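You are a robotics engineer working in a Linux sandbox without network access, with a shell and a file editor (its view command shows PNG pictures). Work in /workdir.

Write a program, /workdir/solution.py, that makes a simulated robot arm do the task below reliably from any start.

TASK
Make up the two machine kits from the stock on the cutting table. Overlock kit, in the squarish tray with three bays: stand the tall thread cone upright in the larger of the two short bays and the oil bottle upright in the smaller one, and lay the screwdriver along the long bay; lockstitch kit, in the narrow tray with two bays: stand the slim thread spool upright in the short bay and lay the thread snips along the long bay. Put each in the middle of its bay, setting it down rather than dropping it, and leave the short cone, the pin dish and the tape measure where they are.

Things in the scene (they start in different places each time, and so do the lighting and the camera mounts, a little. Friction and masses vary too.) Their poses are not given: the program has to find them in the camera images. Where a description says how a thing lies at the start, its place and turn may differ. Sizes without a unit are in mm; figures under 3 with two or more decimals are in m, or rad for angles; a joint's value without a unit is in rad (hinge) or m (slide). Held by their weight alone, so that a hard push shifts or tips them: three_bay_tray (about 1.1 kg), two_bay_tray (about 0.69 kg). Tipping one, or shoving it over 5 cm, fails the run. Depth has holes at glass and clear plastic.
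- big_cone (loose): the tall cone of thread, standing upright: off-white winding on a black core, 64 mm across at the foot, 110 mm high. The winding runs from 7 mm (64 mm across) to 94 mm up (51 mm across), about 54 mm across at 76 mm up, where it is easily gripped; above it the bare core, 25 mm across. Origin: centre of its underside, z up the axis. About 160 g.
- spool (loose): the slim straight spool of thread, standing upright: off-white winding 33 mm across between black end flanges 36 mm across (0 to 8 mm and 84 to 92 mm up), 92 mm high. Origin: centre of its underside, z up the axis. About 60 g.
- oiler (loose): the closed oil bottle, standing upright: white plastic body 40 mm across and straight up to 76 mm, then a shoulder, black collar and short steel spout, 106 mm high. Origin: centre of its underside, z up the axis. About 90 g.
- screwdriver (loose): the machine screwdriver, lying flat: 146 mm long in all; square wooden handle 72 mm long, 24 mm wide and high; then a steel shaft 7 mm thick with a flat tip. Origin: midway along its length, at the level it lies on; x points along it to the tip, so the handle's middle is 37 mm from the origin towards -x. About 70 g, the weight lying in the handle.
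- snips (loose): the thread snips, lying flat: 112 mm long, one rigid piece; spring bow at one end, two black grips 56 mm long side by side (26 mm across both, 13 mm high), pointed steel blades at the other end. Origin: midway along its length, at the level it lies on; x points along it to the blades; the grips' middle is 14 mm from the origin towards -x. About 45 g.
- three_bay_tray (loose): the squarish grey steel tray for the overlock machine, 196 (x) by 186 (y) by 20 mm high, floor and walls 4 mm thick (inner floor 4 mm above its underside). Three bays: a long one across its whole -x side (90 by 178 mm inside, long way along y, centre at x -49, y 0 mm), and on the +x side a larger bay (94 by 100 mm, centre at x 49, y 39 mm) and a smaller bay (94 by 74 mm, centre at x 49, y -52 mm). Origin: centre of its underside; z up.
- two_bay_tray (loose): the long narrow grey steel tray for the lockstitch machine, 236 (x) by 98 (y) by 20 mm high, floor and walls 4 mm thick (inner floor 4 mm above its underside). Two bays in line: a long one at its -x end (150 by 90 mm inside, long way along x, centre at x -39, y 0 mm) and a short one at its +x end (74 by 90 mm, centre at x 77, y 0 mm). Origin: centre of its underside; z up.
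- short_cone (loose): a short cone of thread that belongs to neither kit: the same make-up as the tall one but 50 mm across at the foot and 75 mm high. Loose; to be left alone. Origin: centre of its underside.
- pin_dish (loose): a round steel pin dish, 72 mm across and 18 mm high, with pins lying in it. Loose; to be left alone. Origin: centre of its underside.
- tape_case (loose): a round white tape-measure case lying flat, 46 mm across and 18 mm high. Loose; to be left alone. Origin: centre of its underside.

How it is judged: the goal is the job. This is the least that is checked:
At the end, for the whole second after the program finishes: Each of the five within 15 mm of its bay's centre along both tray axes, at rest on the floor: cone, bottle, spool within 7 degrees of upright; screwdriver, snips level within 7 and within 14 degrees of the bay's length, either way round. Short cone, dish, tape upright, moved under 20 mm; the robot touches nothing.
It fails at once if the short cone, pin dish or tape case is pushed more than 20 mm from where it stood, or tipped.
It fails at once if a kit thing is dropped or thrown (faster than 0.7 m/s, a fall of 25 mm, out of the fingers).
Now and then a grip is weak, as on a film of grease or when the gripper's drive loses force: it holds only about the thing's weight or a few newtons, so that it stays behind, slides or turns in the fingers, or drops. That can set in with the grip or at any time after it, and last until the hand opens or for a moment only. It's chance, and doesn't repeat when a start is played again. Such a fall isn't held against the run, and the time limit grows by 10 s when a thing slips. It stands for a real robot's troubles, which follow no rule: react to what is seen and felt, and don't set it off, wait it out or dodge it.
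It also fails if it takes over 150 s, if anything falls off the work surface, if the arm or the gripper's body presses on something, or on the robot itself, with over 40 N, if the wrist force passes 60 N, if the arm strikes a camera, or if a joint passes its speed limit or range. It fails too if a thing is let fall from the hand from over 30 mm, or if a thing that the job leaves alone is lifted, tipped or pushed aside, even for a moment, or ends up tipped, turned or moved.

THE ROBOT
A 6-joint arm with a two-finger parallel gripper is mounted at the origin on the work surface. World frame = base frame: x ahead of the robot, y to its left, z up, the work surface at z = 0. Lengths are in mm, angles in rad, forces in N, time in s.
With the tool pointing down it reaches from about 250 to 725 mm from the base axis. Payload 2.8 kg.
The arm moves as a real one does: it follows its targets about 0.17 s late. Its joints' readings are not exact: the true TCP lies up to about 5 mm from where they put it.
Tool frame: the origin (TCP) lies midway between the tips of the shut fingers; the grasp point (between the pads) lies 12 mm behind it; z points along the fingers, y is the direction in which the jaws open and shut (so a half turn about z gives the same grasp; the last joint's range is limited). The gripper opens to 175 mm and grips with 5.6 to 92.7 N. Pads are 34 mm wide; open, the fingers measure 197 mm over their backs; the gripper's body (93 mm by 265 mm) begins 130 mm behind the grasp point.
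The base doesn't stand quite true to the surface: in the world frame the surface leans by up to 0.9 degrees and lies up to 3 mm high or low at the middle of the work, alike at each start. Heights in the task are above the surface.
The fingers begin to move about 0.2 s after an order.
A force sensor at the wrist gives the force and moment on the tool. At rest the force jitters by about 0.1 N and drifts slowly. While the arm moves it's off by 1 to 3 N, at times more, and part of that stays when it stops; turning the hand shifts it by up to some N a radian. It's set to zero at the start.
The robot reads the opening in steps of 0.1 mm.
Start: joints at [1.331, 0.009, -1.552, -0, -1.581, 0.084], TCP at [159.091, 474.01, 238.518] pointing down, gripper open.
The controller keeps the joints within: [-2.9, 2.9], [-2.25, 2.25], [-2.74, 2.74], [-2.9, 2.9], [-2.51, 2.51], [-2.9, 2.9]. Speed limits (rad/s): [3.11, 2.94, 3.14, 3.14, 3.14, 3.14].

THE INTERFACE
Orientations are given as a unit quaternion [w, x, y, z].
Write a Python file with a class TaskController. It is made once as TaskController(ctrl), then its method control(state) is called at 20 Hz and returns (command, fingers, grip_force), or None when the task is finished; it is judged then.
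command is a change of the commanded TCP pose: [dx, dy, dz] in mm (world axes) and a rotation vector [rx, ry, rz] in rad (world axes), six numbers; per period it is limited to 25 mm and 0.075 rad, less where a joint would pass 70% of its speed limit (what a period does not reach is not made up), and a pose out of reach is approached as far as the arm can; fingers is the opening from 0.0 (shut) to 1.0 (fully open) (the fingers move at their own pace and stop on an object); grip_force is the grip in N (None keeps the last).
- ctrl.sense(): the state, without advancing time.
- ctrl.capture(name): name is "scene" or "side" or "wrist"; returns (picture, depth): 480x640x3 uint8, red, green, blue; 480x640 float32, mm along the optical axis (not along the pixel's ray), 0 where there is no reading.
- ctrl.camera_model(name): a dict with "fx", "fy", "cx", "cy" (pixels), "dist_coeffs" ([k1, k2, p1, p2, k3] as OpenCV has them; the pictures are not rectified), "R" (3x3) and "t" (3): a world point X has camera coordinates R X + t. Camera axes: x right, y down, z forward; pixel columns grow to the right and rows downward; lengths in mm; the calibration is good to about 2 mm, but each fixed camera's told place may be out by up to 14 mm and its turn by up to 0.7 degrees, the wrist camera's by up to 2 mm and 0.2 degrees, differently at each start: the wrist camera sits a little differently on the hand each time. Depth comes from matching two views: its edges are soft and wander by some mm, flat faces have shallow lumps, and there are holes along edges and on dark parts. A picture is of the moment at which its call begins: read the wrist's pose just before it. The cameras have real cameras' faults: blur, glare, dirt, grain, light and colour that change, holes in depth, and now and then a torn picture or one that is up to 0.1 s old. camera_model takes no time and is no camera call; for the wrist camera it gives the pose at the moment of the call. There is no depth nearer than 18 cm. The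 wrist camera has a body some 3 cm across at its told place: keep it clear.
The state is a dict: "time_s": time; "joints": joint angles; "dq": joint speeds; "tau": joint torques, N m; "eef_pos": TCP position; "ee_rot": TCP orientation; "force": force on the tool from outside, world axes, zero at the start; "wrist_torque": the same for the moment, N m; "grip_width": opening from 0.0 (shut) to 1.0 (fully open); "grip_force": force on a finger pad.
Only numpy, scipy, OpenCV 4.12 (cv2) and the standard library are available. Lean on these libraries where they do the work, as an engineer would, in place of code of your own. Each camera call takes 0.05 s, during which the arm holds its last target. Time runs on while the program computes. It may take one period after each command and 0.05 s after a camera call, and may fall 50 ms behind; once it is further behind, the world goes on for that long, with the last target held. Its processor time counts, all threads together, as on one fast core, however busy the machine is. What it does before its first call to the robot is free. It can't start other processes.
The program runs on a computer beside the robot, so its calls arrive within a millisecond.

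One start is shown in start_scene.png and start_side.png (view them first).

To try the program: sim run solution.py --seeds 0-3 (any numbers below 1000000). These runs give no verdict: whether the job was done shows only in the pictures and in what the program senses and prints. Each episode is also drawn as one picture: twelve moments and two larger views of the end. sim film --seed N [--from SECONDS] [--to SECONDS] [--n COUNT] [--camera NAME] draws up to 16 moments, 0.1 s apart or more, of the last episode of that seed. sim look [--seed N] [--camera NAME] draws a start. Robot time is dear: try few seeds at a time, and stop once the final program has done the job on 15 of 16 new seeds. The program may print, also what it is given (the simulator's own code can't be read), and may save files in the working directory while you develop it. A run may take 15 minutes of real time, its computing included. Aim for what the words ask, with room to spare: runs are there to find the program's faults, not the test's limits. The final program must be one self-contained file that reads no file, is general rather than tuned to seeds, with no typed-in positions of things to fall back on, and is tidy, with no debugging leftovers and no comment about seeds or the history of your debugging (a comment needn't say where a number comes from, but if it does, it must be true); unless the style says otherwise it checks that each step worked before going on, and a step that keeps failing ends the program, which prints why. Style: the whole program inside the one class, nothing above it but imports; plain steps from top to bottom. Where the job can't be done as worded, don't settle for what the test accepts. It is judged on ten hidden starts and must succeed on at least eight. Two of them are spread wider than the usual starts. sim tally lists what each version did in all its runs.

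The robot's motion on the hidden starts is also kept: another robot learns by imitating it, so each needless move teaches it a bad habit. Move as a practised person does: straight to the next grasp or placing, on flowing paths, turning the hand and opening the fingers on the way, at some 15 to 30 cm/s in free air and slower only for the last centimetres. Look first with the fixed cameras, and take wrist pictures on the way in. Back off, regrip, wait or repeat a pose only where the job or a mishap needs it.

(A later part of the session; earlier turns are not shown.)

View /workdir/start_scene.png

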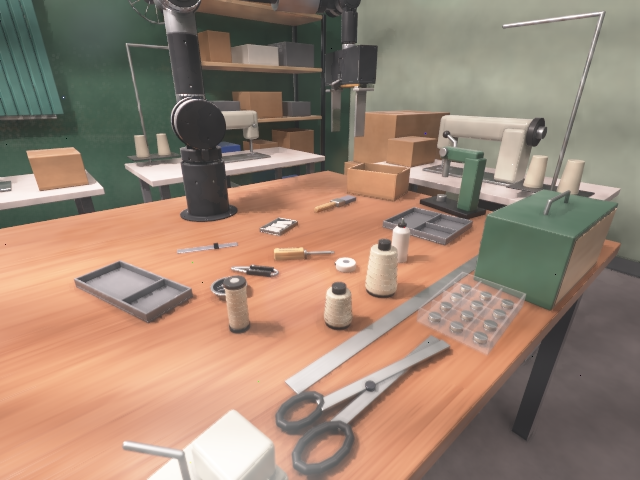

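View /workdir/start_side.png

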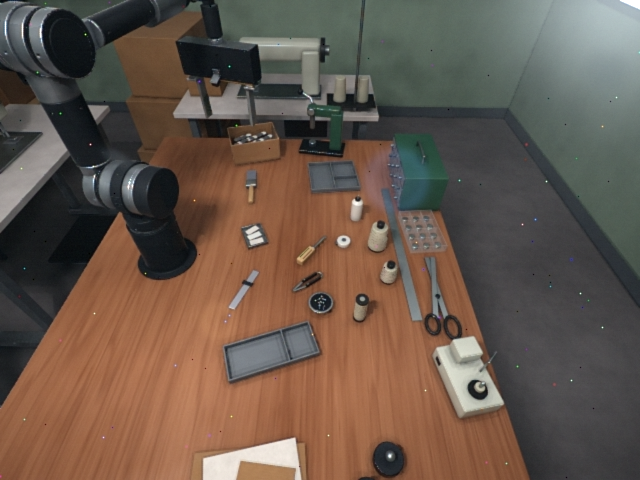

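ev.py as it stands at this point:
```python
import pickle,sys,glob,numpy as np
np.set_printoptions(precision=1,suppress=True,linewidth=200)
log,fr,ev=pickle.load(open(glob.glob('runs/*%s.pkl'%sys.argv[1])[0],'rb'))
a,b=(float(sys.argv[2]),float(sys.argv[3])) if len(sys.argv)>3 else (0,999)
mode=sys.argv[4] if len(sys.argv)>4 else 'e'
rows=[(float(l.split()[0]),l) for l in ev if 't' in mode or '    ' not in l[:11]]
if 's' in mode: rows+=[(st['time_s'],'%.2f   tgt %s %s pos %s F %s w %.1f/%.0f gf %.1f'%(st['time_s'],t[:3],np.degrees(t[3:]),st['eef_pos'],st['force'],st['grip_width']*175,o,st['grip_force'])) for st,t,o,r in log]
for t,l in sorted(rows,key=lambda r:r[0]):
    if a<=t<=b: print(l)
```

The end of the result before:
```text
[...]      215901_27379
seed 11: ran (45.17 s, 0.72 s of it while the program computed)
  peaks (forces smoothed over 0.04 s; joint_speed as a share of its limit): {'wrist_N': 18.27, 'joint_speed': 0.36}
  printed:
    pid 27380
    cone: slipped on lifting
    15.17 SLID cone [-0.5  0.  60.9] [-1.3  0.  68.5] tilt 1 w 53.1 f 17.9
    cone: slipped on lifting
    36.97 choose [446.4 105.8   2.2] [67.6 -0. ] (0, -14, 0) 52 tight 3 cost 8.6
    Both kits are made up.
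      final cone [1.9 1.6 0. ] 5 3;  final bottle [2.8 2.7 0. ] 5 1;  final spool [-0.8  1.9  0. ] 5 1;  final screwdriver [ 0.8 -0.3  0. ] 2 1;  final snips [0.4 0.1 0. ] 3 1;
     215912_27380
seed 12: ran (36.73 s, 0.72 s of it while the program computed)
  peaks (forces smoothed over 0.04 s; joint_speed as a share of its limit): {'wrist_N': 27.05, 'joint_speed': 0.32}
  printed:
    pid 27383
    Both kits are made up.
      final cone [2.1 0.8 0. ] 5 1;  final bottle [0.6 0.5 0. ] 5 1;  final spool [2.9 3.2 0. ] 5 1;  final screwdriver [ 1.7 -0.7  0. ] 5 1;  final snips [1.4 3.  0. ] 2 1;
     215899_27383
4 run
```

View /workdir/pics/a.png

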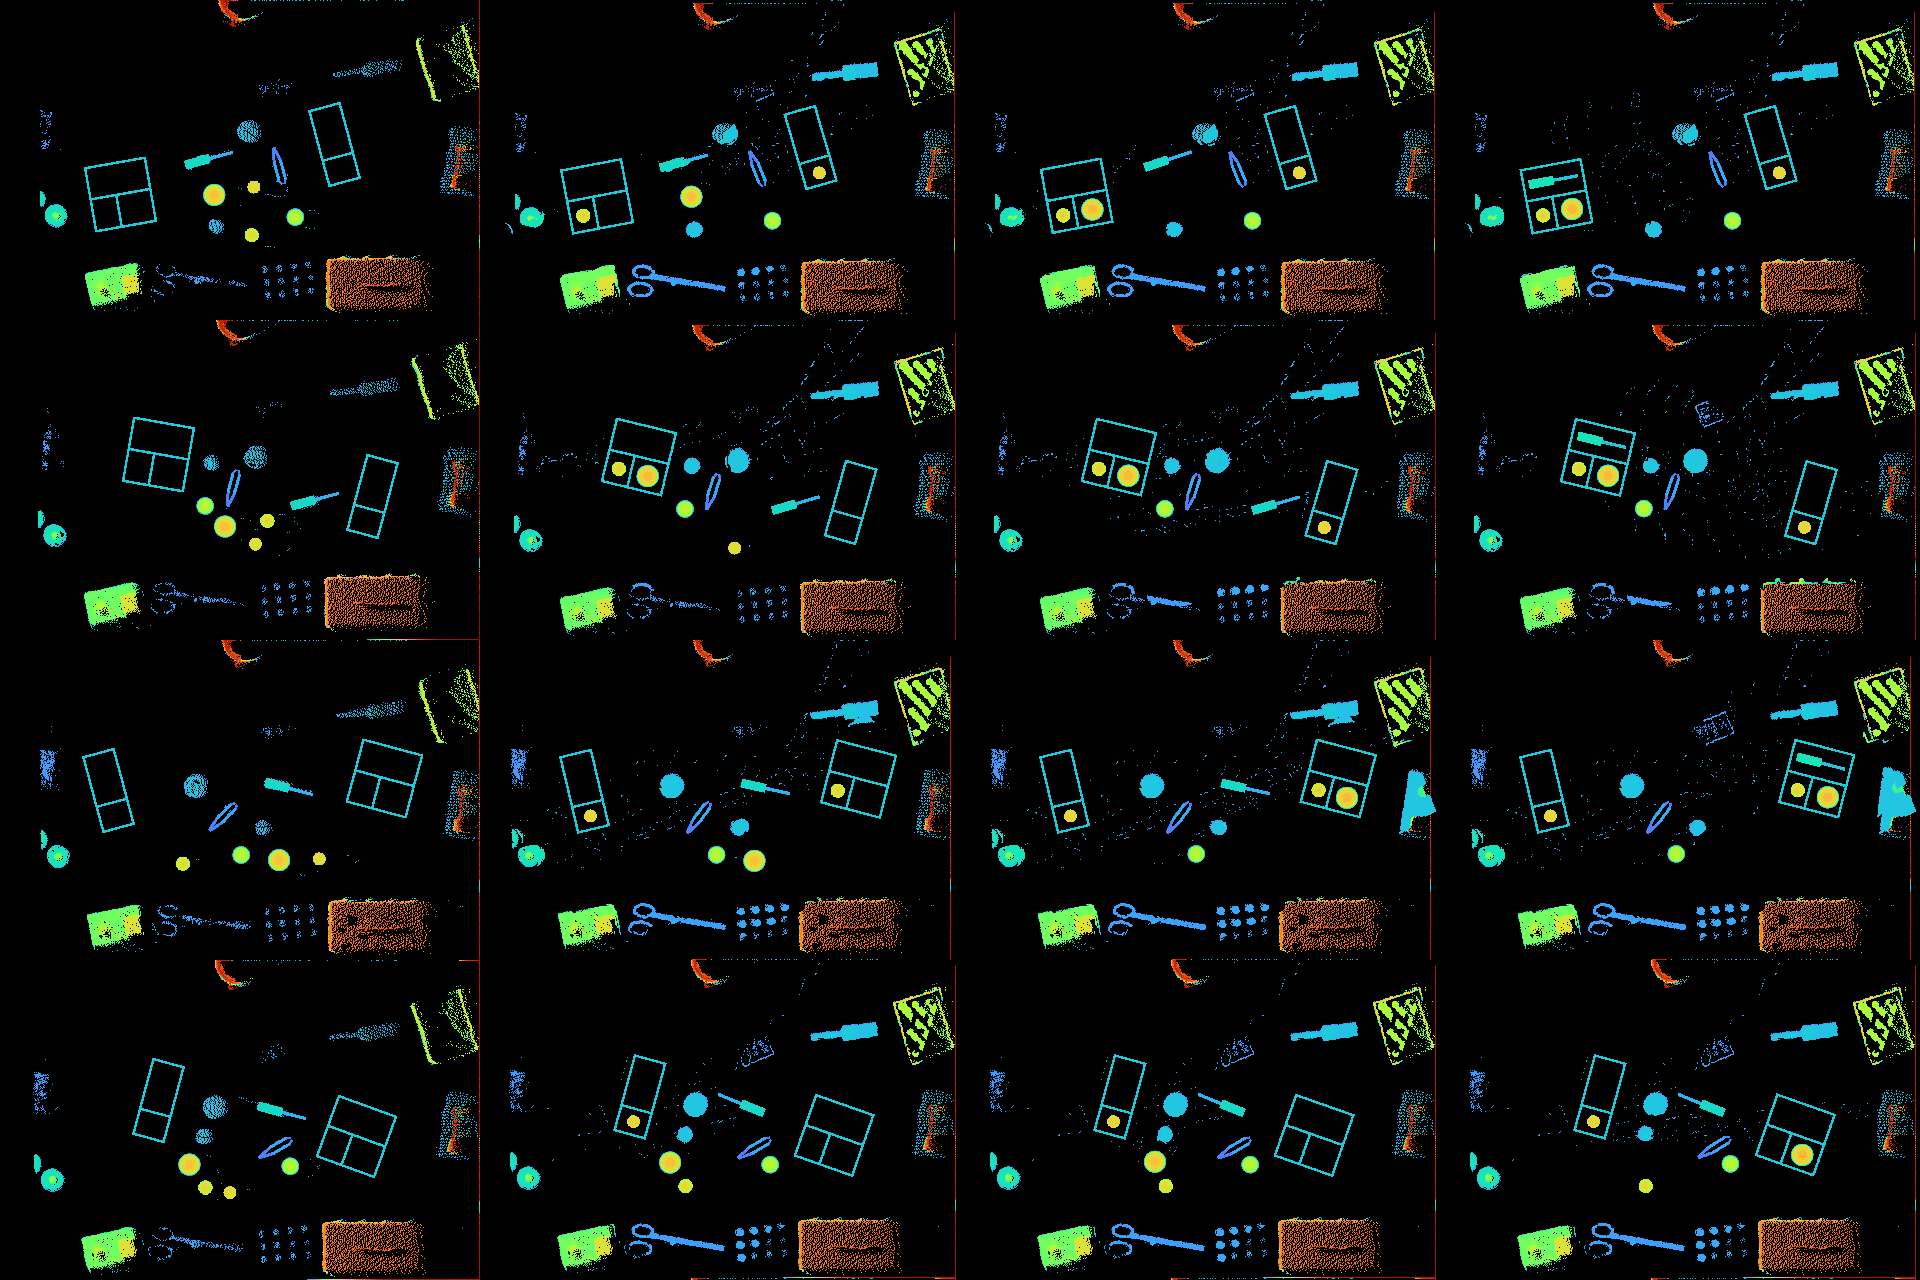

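```bash
cd /workdir; python3 ev.py 27380 11 18.5 s | cut -c1-125
```

```text
11.02   tgt [ 605.3 -150.8   64.4] [11.4  0. ] pos [ 605.6 -150.9   60.7] F [-1.3  0.3  2.1] w 54.3/0 gf 18.0
11.07   tgt [ 605.3 -150.8   67.6] [11.4  0. ] pos [ 605.6 -150.9   60.7] F [-1.2  0.5  2.3] w 54.3/0 gf 13.4
11.12   tgt [ 605.7 -150.9   60.7] [11.4  0.1] pos [ 605.7 -150.9   60.7] F [-0.7  0.2  1.2] w 54.7/0 gf 4.7
11.17   tgt [ 605.7 -150.9   60.7] [11.4  0.1] pos [ 605.5 -150.8   60.7] F [-0.4  0.4  0.6] w 54.7/0 gf 4.1
11.22   tgt [ 605.7 -150.9   60.7] [11.4  0.1] pos [ 605.  -150.7   60.7] F [-0.9  0.2  1.2] w 54.7/0 gf 4.0
11.27   tgt [ 605.7 -150.9   60.7] [11.4  0.1] pos [ 605.  -150.8   60.7] F [-0.6  0.2  0.9] w 54.7/0 gf 4.0
11.32   tgt [ 605.7 -150.9   60.7] [11.4  0.1] pos [ 605.  -150.7   60.7] F [-0.7  0.1  0.9] w 54.7/0 gf 4.0
11.37   tgt [ 605.7 -150.9   60.7] [11.4  0.1] pos [ 605.  -150.8   60.7] F [-0.6  0.1  0.9] w 54.7/0 gf 4.0
11.42   tgt [ 605.7 -150.9   60.1] [11.4  0.1] pos [ 605.  -150.8   60.7] F [-0.6  0.2  0.8] w 54.7/0 gf 4.0
11.47   grip [0.98, 0.86, 0.93, 0.01] w 54.7 f 4.0
11.52   tgt [ 605.7 -150.9   59.5] [11.4  0.1] pos [ 605.  -150.8   60.7] F [-0.6  0.1  0.9] w 54.7/0 gf 4.0
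11.57   tgt [ 605.7 -150.9   58.9] [11.4  0.1] pos [ 605.  -150.8   60.7] F [-0.7  0.2  0.9] w 54.7/0 gf 4.0
11.62   tgt [ 605.7 -150.9   58.3] [11.4  0.1] pos [ 605.  -150.8   60.7] F [-1.1  0.5  0.9] w 54.7/0 gf 4.0
11.67   tgt [ 605.7 -150.9   57.7] [11.4  0.1] pos [ 605.4 -150.8   60.7] F [-1.2  0.6  0.7] w 54.7/0 gf 4.0
11.72   tgt [ 605.7 -150.9   57.1] [11.4  0.1] pos [ 605.9 -150.9   60.7] F [-1.1  0.6  1. ] w 54.7/0 gf 4.0
11.77   tgt [ 605.7 -150.9   56.5] [11.4  0.1] pos [ 606.4 -151.    60.7] F [-1.   1.   1.4] w 54.7/0 gf 4.0
11.82   tgt [ 605.7 -150.9   55.9] [11.4  0.1] pos [ 606.7 -151.    60.4] F [-0.8  1.   1.6] w 54.7/0 gf 4.0
11.87   tgt [ 605.7 -150.9   55.3] [11.4  0.1] pos [ 606.7 -151.    59.9] F [-1.1  1.1  1.7] w 54.8/0 gf 4.0
11.92   tgt [ 605.7 -150.9   54.7] [11.4  0.1] pos [ 606.7 -151.1   59.3] F [-0.8  0.5  1.4] w 54.8/0 gf 4.0
11.97   tgt [ 605.7 -150.9   59.1] [11.4  0.1] pos [ 606.6 -151.    58.4] F [-0.8  0.1  1.6] w 55.0/0 gf 4.0
12.02   tgt [ 605.7 -150.9   59.1] [11.4  0.1] pos [ 606.4 -151.    57.5] F [-0.3  0.1  1.2] w 55.1/74 gf 4.0
12.02 set down cone by 1.6 dF [ 0.6 -0.4 -0.1]
12.07   tgt [ 605.7 -150.9   59.1] [11.4  0.1] pos [ 606.1 -151.    57. ] F [-0.9  0.3  0.6] w 55.2/74 gf 4.0
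12.12   tgt [ 605.7 -150.9   59.1] [11.4  0.1] pos [ 606.1 -151.    57. ] F [-0.8  0.4  1. ] w 55.2/74 gf 4.0
12.17   tgt [ 605.7 -150.9   59.1] [11.4  0.1] pos [ 606.2 -151.    57. ] F [-0.8  0.4  1.1] w 55.2/74 gf 4.0
12.22   tgt [ 605.7 -150.9   59.1] [11.4  0.1] pos [ 606.  -150.9   57. ] F [-0.3  0.4  1. ] w 55.2/74 gf 4.0
12.27   tgt [ 605.7 -150.9   60.9] [11.4  0.1] pos [ 605.5 -150.8   57. ] F [-0.8  0.6  0.5] w 60.7/74 gf 0.0
12.27 pick cone [ 606.2 -151.     0. ] fix 0
12.27 choose [ 606.2 -151.    59.6] [11.4  0. ] (0, 0, 0) 84 tight 0 cost 0.5
12.32   tgt [ 605.7 -150.9   64.1] [11.4  0.1] pos [ 605.  -150.7   57. ] F [-0.6  0.6  0.1] w 69.0/74 gf 0.0
12.37   tgt [ 605.7 -150.9   68.8] [11.4  0.1] pos [ 604.6 -150.7   57.1] F [-0.8  0.4 -0. ] w 72.2/74 gf 0.0
12.42   tgt [ 605.7 -150.9   75.1] [11.4  0.1] pos [ 604.4 -150.6   57.8] F [-0.8  0.5 -0.7] w 73.3/74 gf 0.0
12.47   tgt [ 605.7 -150.9   87. ] [11.4  0.1] pos [ 604.2 -150.6   59.6] F [-0.8  0.7 -1.3] w 73.7/74 gf 0.0
12.52   tgt [ 605.1 -150.8   97.9] [11.4  0.1] pos [ 604.2 -150.6   62.9] F [-1.2  0.4 -1.6] w 73.9/74 gf 0.0
12.62   tgt [ 604.7 -150.8  104. ] [11.4  0.1] pos [ 604.9 -150.7   75. ] F [-1.2  0.2  0.3] w 74.0/74 gf 0.0
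12.67   tgt [ 604.3 -150.8  109.1] [11.4  0.1] pos [ 605.6 -150.9   81.9] F [-1.1  0.3 -1. ] w 74.0/74 gf 0.0
12.72   tgt [ 604.  -150.8  112.9] [11.4  0.1] pos [ 605.6 -150.9   89. ] F [-0.9  0.3 -0.1] w 74.0/84 gf 0.0
12.77   tgt [ 603.9 -150.8  116.3] [11.4  0.1] pos [ 605.6 -150.9   95.9] F [-0.6  0.5  0.3] w 74.0/84 gf 0.0
12.82   tgt [ 603.8 -150.7  118.2] [11.4  0.1] pos [ 605.5 -150.8  102.2] F [-0.7  0.7  1.2] w 74.0/84 gf 0.0
12.92   tgt [ 603.7 -150.6  118.8] [11.4  0.1] pos [ 605.2 -150.7  111.6] F [-1.5  0.4  0.8] w 74.0/84 gf 0.0
12.97   tgt [ 603.7 -150.6  119.2] [11.4  0.1] pos [ 604.9 -150.6  114.3] F [-0.6  0.6  0.5] w 79.0/84 gf 0.0
13.02   tgt [ 603.7 -150.5  119.7] [11.4  0.1] pos [ 604.5 -150.5  116.1] F [-0.9  0.5  0.9] w 82.3/84 gf 0.0
13.07   tgt [ 603.7 -150.5  119.6] [11.4  0. ] pos [ 604.2 -150.4  117.2] F [-1.2  0.8  0.5] w 83.4/84 gf 0.0
13.12   tgt [ 603.8 -150.6  115.9] [11.4  0. ] pos [ 603.9 -150.3  118. ] F [-1.   0.9  0.4] w 83.8/84 gf 0.0
13.22   tgt [ 603.9 -150.6  111.6] [11.4  0. ] pos [ 603.7 -150.3  118.9] F [-1.1  0.7  0.5] w 83.9/84 gf 0.0
13.27   tgt [ 603.9 -150.6  105.8] [11.4  0. ] pos [ 603.7 -150.3  119. ] F [-1.2  0.6 -0.2] w 83.9/84 gf 0.0
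13.32   tgt [ 603.9 -150.6   98.4] [11.4  0. ] pos [ 603.7 -150.3  119. ] F [-1.5  0.7  0.5] w 83.9/84 gf 0.0
13.37   tgt [ 603.9 -150.6   86.6] [11.4  0. ] pos [ 604.5 -150.5  118.1] F [-1.   0.6  1.7] w 83.9/84 gf 0.0
13.42   tgt [ 604.  -150.6   76.8] [11.4  0. ] pos [ 605.5 -150.6  115. ] F [-0.4  0.8  2.1] w 83.9/84 gf 0.0
13.52   tgt [ 604.  -150.7   71.4] [11.4  0. ] pos [ 605.2 -150.6  101.5] F [-1.  -0.1  0.6] w 83.9/84 gf 0.0
13.57   tgt [ 604.  -150.7   67.1] [11.4  0. ] pos [ 604.4 -150.4   94. ] F [-1.5 -0.1  0.6] w 83.9/84 gf 0.0
13.62   tgt [ 604.  -150.7   63.8] [11.4  0. ] pos [ 604.  -150.4   86.7] F [-1.2  0.5 -0.6] w 83.9/84 gf 0.0
13.67   tgt [ 604.  -150.7   61.4] [11.4  0. ] pos [ 603.8 -150.3   79.9] F [-0.7  0.2 -0.5] w 83.9/84 gf 0.0
13.72   tgt [ 604.  -150.7   60.1] [11.4  0. ] pos [ 603.6 -150.3   74.2] F [-1.   0.4 -0.4] w 83.9/84 gf 0.0
13.77   tgt [ 604.  -150.7   59.7] [11.4  0. ] pos [ 603.5 -150.3   69.5] F [-1.   0.9 -0.5] w 83.9/84 gf 0.0
13.82   tgt [ 604.  -150.7   59.7] [11.4  0. ] pos [ 603.5 -150.3   65.9] F [-1.6  0.9 -0.3] w 83.9/0 gf 0.0
13.87   tgt [ 604.  -150.7   59.7] [11.4  0. ] pos [ 603.6 -150.3   63.5] F [-0.9  0.7 -0.5] w 83.9/0 gf 0.0
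13.92   tgt [ 604.  -150.7   59.7] [11.4  0. ] pos [ 603.8 -150.3   62. ] F [-0.7  0.8 -0.4] w 83.9/0 gf 0.0
13.97   tgt [ 604.  -150.7   59.7] [11.4  0. ] pos [ 603.9 -150.4   61.2] F [-0.5  0.8 -0.1] w 83.9/0 gf 0.0
14.02   tgt [ 604.  -150.7   59.7] [11.4  0. ] pos [ 604.1 -150.4   60.9] F [-0.8  0.8  0.4] w 83.9/0 gf 0.0
14.07   tgt [ 604.  -150.7   59.7] [11.4  0. ] pos [ 604.3 -150.4   60.7] F [-0.9  0.6  0.4] w 78.5/0 gf 0.0
14.12   tgt [ 604.  -150.7   59.7] [11.4  0. ] pos [ 604.4 -150.4   60.7] F [-0.8  0.7  0.5] w 68.3/0 gf 0.0
14.17   tgt [ 604.  -150.7   59.7] [11.4  0. ] pos [ 604.4 -150.4   60.6] F [-0.9  0.5  0.4] w 56.6/0 gf 0.0
14.22   tgt [ 604.  -150.7   59.7] [11.4  0. ] pos [ 604.4 -150.4   60.6] F [-0.9  0.6  1.7] w 54.3/0 gf 18.0
14.27   tgt [ 604.  -150.7   61.5] [11.4  0. ] pos [ 604.4 -150.5   60.6] F [-0.7  0.7  1.9] w 54.3/0 gf 18.0
14.27 got cone w 54.3 G [-0.5  0.  60.9] yaw 11 pitch 0 f 18.0
14.27 choose [584.2 361.5  59.7] [11.4  0.1] () 74 tight 0 cost 0.5
14.32   tgt [ 604.  -150.7   64.4] [11.4  0. ] pos [ 604.4 -150.5   60.5] F [-0.6  0.7  2.1] w 54.3/0 gf 18.0
14.37   tgt [ 604.  -150.7   67.7] [11.4  0. ] pos [ 604.4 -150.5   60.6] F [-0.6  0.6  2.1] w 54.3/0 gf 18.0
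14.42   tgt [ 604.  -150.6   70.9] [11.4  0. ] pos [ 604.4 -150.4   60.6] F [-0.7  0.6  2.1] w 54.3/0 gf 18.0
14.47   tgt [ 604.  -150.6   75.8] [11.4  0. ] pos [ 604.2 -150.4   60.6] F [-0.1  0.7 -1. ] w 54.3/0 gf 17.9
14.52   tgt [ 604.  -150.6   80.7] [11.4  0. ] pos [ 602.9 -150.2   61.2] F [-0.9  0.4 -2.6] w 54.3/0 gf 17.9
14.57   grip [0.98, 0.86, 0.19, 0.02] w 54.3 f 17.9
14.62   tgt [ 604.  -150.6   85.8] [11.4  0. ] pos [ 602.3 -150.1   66.7] F [-0.7  1.2 -1.7] w 54.3/0 gf 17.9
14.67   tgt [ 604.  -150.4   93.8] [11.4  0. ] pos [ 603.  -150.2   70.6] F [-0.8  0.6 -1.3] w 54.3/0 gf 17.9
14.72   grip [0.98, 0.86, 0.28, 0.02] w 54.3 f 17.9
14.77   tgt [ 604.  -149.5  105.1] [11.4  0. ] pos [ 603.8 -150.3   79. ] F [-0.7  0.7 -1.2] w 54.3/0 gf 17.9
14.82   tgt [ 603.9 -146.4  117. ] [11.4  0. ] pos [ 604.  -150.4   83. ] F [-0.5  1.  -2.4] w 54.3/0 gf 17.9
14.87   grip [0.97, 0.86, 0.22, 0.01] w 54.3 f 17.9
14.92   tgt [ 603.6 -139.9  125.4] [11.4  0. ] pos [ 603.6 -150.3   94.1] F [-0.5  0.7 -1.4] w 54.3/0 gf 17.9
14.97   tgt [ 603.2 -128.8  130.8] [11.4  0. ] pos [ 603.8 -150.2  100.4] F [ 0.  -0.1 -2. ] w 54.3/0 gf 17.9
15.02   grip [0.95, 0.86, 0.23, 0.01] w 54.3 f 17.9
15.07   tgt [ 602.6 -113.4  134.1] [11.4  0. ] pos [ 603.9 -146.5  114.7] F [-1.2  0.1 -0.3] w 54.3/0 gf 17.9
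15.12   tgt [ 604.1 -136.3  125.6] [11.2  0.1] pos [ 604.3 -142.9  120.7] F [-0.9 -1.3 -2.2] w 53.2/0 gf 18.0
15.17   grip [0.97, 0.86, 7.66, 0.01] w 53.1 f 17.9
15.17 SLID cone [-0.5  0.  60.9] [-1.3  0.  68.5] tilt 1 w 53.1 f 17.9
15.22   tgt [ 604.1 -136.7  125.4] [11.2  0.2] pos [ 604.5 -128.7  130. ] F [-2.   3.6 -0.9] w 53.1/0 gf 17.9
15.27   tgt [ 604.1 -136.7  125.4] [11.2  0.2] pos [ 605.6 -124.   132.7] F [0.7 5.9 1.7] w 53.1/0 gf 17.9
15.32   tgt [ 604.1 -136.7  125.4] [11.2  0.2] pos [ 605.4 -124.7  132.6] F [-1.4  3.6 -1.3] w 53.1/0 gf 17.9
15.37   tgt [ 604.1 -136.7  125.4] [11.2  0.2] pos [ 604.5 -127.5  131.4] F [-1.7  0.9 -1.7] w 53.1/0 gf 17.9
15.42   tgt [ 604.1 -136.7  125.4] [11.2  0.2] pos [ 604.  -130.6  129.8] F [-1.5  0.  -2.3] w 53.1/0 gf 17.9
15.47   tgt [ 604.1 -136.7  121.4] [11.2  0.2] pos [ 603.8 -133.   128.4] F [-1.2 -0.2 -2.2] w 53.1/0 gf 17.9
15.52   grip [0.97, 0.86, 0.17, 0.0] w 53.1 f 17.9
15.57   tgt [ 604.1 -136.7  117.4] [11.2  0.2] pos [ 603.7 -135.5  126.7] F [-1.1  0.5 -1.8] w 53.1/0 gf 17.9
15.62   tgt [ 604.1 -136.7  113.4] [11.2  0.2] pos [ 604.1 -136.1  126.2] F [-0.7  0.7 -0.5] w 53.1/0 gf 17.9
15.67   tgt [ 604.1 -136.7  109.4] [11.2  0.2] pos [ 604.8 -136.4  124.9] F [-0.5  0.7  0. ] w 53.1/0 gf 17.9
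15.72   tgt [ 604.1 -136.7  105.4] [11.2  0.2] pos [ 605.  -136.6  122.3] F [-0.6  0.2  0.1] w 53.1/0 gf 17.9
15.77   tgt [ 604.1 -136.7  101.4] [11.2  0.2] pos [ 604.8 -136.6  118.8] F [-0.9  0.  -0.5] w 53.1/0 gf 17.9
15.82   tgt [ 604.1 -136.7   97.4] [11.2  0.2] pos [ 604.5 -136.6  114.8] F [-1.   0.6 -1.3] w 53.1/0 gf 17.9
15.87   tgt [ 604.1 -136.7   93.4] [11.2  0.2] pos [ 604.2 -136.6  110.6] F [-0.9  0.2 -1.1] w 53.1/0 gf 17.9
15.92   tgt [ 604.1 -136.7   89.4] [11.2  0.2] pos [ 604.1 -136.6  106.5] F [-1.   0.3 -1.6] w 53.1/0 gf 17.9
15.97   tgt [ 604.1 -136.7   85.4] [11.2  0.2] pos [ 604.  -136.6  102.4] F [-0.6  0.4 -1.5] w 53.1/0 gf 17.9
16.02   tgt [ 604.1 -136.7   81.4] [11.2  0.2] pos [ 604.  -136.7   98.4] F [-0.5  0.5 -1. ] w 53.1/0 gf 17.9
16.07   tgt [ 604.1 -136.7   78.3] [11.2  0.2] pos [ 604.1 -136.7   94.5] F [-0.6  0.6 -1.1] w 53.1/0 gf 17.9
16.12   tgt [ 604.1 -136.7   76.1] [11.2  0.2] pos [ 604.1 -136.7   90.5] F [-0.7  0.6 -1.8] w 53.1/0 gf 17.9
16.17   tgt [ 604.1 -136.7   74.6] [11.2  0.2] pos [ 604.1 -136.7   86.6] F [-0.4  0.5 -1.4] w 53.1/0 gf 17.9
16.22   tgt [ 604.1 -136.7   73.5] [11.2  0.2] pos [ 604.  -136.7   83. ] F [-0.9  0.8 -1.9] w 53.1/0 gf 17.9
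16.27   tgt [ 604.1 -136.7   72.7] [11.2  0.2] pos [ 603.9 -136.7   80. ] F [-0.7  0.2 -2.3] w 53.1/0 gf 17.9
16.32   tgt [ 604.1 -136.7   72.1] [11.2  0.2] pos [ 603.8 -136.7   77.6] F [-0.7  0.6 -1.6] w 53.1/0 gf 17.9
16.37   tgt [ 604.1 -136.7   71.5] [11.2  0.2] pos [ 603.9 -136.8   75.9] F [-0.6  0.6 -1.7] w 53.1/0 gf 17.9
16.42   tgt [ 604.1 -136.7   70.9] [11.2  0.2] pos [ 604.  -136.8   74.6] F [-1.2  1.  -1.6] w 53.1/0 gf 17.9
16.47   tgt [ 604.1 -136.7   70.3] [11.2  0.2] pos [ 604.1 -136.8   73.7] F [-1.3  0.7 -1.6] w 53.1/0 gf 17.9
16.52   tgt [ 604.1 -136.7   69.7] [11.2  0.2] pos [ 604.2 -136.8   73. ] F [-1.   0.3 -1.2] w 53.1/0 gf 17.9
16.57   tgt [ 604.1 -136.7   69.1] [11.2  0.2] pos [ 604.3 -136.8   72.4] F [-0.9  0.6 -1.4] w 53.1/0 gf 17.9
16.62   tgt [ 604.1 -136.7   68.5] [11.2  0.2] pos [ 604.3 -136.8   71.8] F [-1.   0.8 -1.4] w 53.1/0 gf 17.9
16.67   tgt [ 604.1 -136.7   67.9] [11.2  0.2] pos [ 604.3 -136.7   71.1] F [-1.   0.7 -1.3] w 53.1/0 gf 17.9
16.72   tgt [ 604.1 -136.7   67.3] [11.2  0.2] pos [ 604.3 -136.7   70.4] F [-1.4  0.7 -1.1] w 53.1/0 gf 17.9
16.77   tgt [ 604.1 -136.7   66.7] [11.2  0.2] pos [ 604.3 -136.6   69.8] F [-1.   0.6 -1.3] w 53.1/0 gf 17.9
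16.82   tgt [ 604.1 -136.7   66.1] [11.2  0.2] pos [ 604.3 -136.6   69.1] F [-1.1  0.6 -1.5] w 53.1/0 gf 17.9
16.87   tgt [ 604.1 -136.7   65.5] [11.2  0.2] pos [ 604.2 -136.6   68.5] F [-0.9  1.  -1.1] w 53.1/0 gf 17.9
16.92   tgt [ 604.1 -136.7   69. ] [11.2  0.2] pos [ 604.5 -136.5   68.3] F [-1.4  3.2  8.9] w 53.1/0 gf 18.3
16.97   tgt [ 604.1 -136.7   69. ] [11.2  0.2] pos [ 604.7 -136.5   68.3] F [-2.   3.3  9.6] w 53.1/74 gf 18.3
16.97 set down cone by 56.4 dF [-0.9  2.1  8.8]
17.02   tgt [ 604.1 -136.7   69. ] [11.2  0.2] pos [ 604.7 -136.5   68.3] F [-2.1  3.2  9.5] w 53.1/74 gf 18.3
17.07   tgt [ 604.1 -136.7   69. ] [11.2  0.2] pos [ 604.7 -136.5   68.3] F [-2.3  3.3  9.6] w 53.1/74 gf 18.3
17.12   tgt [ 604.1 -136.7   69. ] [11.2  0.2] pos [ 604.7 -136.5   68.3] F [-2.2  3.2  9.6] w 53.1/74 gf 18.3
17.17   tgt [ 604.1 -136.7   69. ] [11.2  0.2] pos [ 604.7 -136.5   68.3] F [-2.2  3.2  9.6] w 53.1/74 gf 18.3
17.22   tgt [ 604.1 -136.7   70.8] [11.2  0.2] pos [ 604.7 -136.5   68.2] F [-0.1  0.8  0.6] w 58.6/74 gf 0.0
17.22 pick cone [ 603.7 -136.7    0. ] fix 0
17.22 choose [ 603.7 -136.7   59.5] [11.2  0. ] (0, 0, 0) 84 tight 0 cost 0.5
17.27   tgt [ 604.1 -136.7   74. ] [11.2  0.2] pos [ 604.7 -136.5   68.1] F [-1.5  0.8 -0.6] w 67.8/74 gf 0.0
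17.32   tgt [ 604.1 -136.7   78.7] [11.2  0.2] pos [ 604.6 -136.5   68.1] F [-1.3  0.6 -0.6] w 71.8/74 gf 0.0
17.37   tgt [ 604.1 -136.7   85. ] [11.2  0.2] pos [ 604.  -136.4   68.2] F [-1.   0.7 -0.7] w 73.2/74 gf 0.0
17.42   tgt [ 604.1 -136.7   96.2] [11.2  0.1] pos [ 602.8 -136.2   68.9] F [-0.9  0.5 -1.4] w 73.7/74 gf 0.0
17.47   tgt [ 604.2 -136.4  105.8] [11.2  0.1] pos [ 602.2 -136.1   71.5] F [-1.2  0.3 -2. ] w 73.9/74 gf 0.0
17.57   tgt [ 604.2 -136.2  111. ] [11.2  0.1] pos [ 602.9 -136.3   83.3] F [-0.7  0.7  0.5] w 74.0/74 gf 0.0
17.62   tgt [ 604.3 -136.   114.8] [11.2  0.1] pos [ 603.9 -136.4   90.2] F [-0.2  0.6  0.2] w 74.0/84 gf 0.0
17.67   tgt [ 604.3 -135.8  117.3] [11.2  0.1] pos [ 604.3 -136.5   97.1] F [-0.9 -0.1  0.1] w 74.0/84 gf 0.0
17.72   tgt [ 604.3 -135.8  119.7] [11.2  0.1] pos [ 604.7 -136.5  103.5] F [-0.8  0.2  0.9] w 74.0/84 gf 0.0
17.77   tgt [ 604.3 -135.9  120.9] [11.2  0.1] pos [ 604.9 -136.6  108.9] F [-0.6  0.4  1.5] w 74.0/84 gf 0.0
17.87   tgt [ 604.3 -136.   121.3] [11.2  0.1] pos [ 604.9 -136.6  116.1] F [-0.9  0.2  1.4] w 79.0/84 gf 0.0
17.92   tgt [ 604.2 -136.   121.9] [11.2  0.1] pos [ 604.7 -136.5  118. ] F [-1.1  0.7  1. ] w 82.3/84 gf 0.0
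17.97   tgt [ 604.2 -136.   122.2] [11.2  0.1] pos [ 604.4 -136.5  119.2] F [-1.   0.5  0.3] w 83.4/84 gf 0.0
18.02   tgt [ 604.1 -136.   119.7] [11.2  0. ] pos [ 604.2 -136.4  120. ] F [-0.7  0.3 -0.2] w 83.8/84 gf 0.0
18.07   tgt [ 604.2 -136.   113.8] [11.2  0. ] pos [ 604.1 -136.4  120.7] F [-0.8  0.5 -0.1] w 83.9/84 gf 0.0
18.17   tgt [ 604.2 -136.   107.9] [11.2  0. ] pos [ 604.1 -136.4  121. ] F [-0.8  0.5 -0.2] w 83.9/84 gf 0.0
18.22   tgt [ 604.2 -135.9  100.6] [11.2  0. ] pos [ 604.1 -136.4  120.9] F [-0.6  0.6 -0. ] w 83.9/84 gf 0.0
18.27   tgt [ 604.2 -135.9   92.3] [11.2  0. ] pos [ 604.6 -136.5  120.2] F [-1.1  0.8  1.7] w 83.9/84 gf 0.0
18.32   tgt [ 604.3 -135.9   81.4] [11.2  0. ] pos [ 605.5 -136.6  117.2] F [-1.   0.4  2.1] w 83.9/84 gf 0.0
18.37   tgt [ 604.2 -135.8   72.7] [11.2  0. ] pos [ 605.8 -136.6  111.7] F [-0.8  0.4  1.9] w 83.9/84 gf 0.0
18.47   tgt [ 604.1 -135.8   68. ] [11.2  0. ] pos [ 604.8 -136.1   95.5] F [-1.3  0.7 -1.3] w 83.9/84 gf 0.0
```

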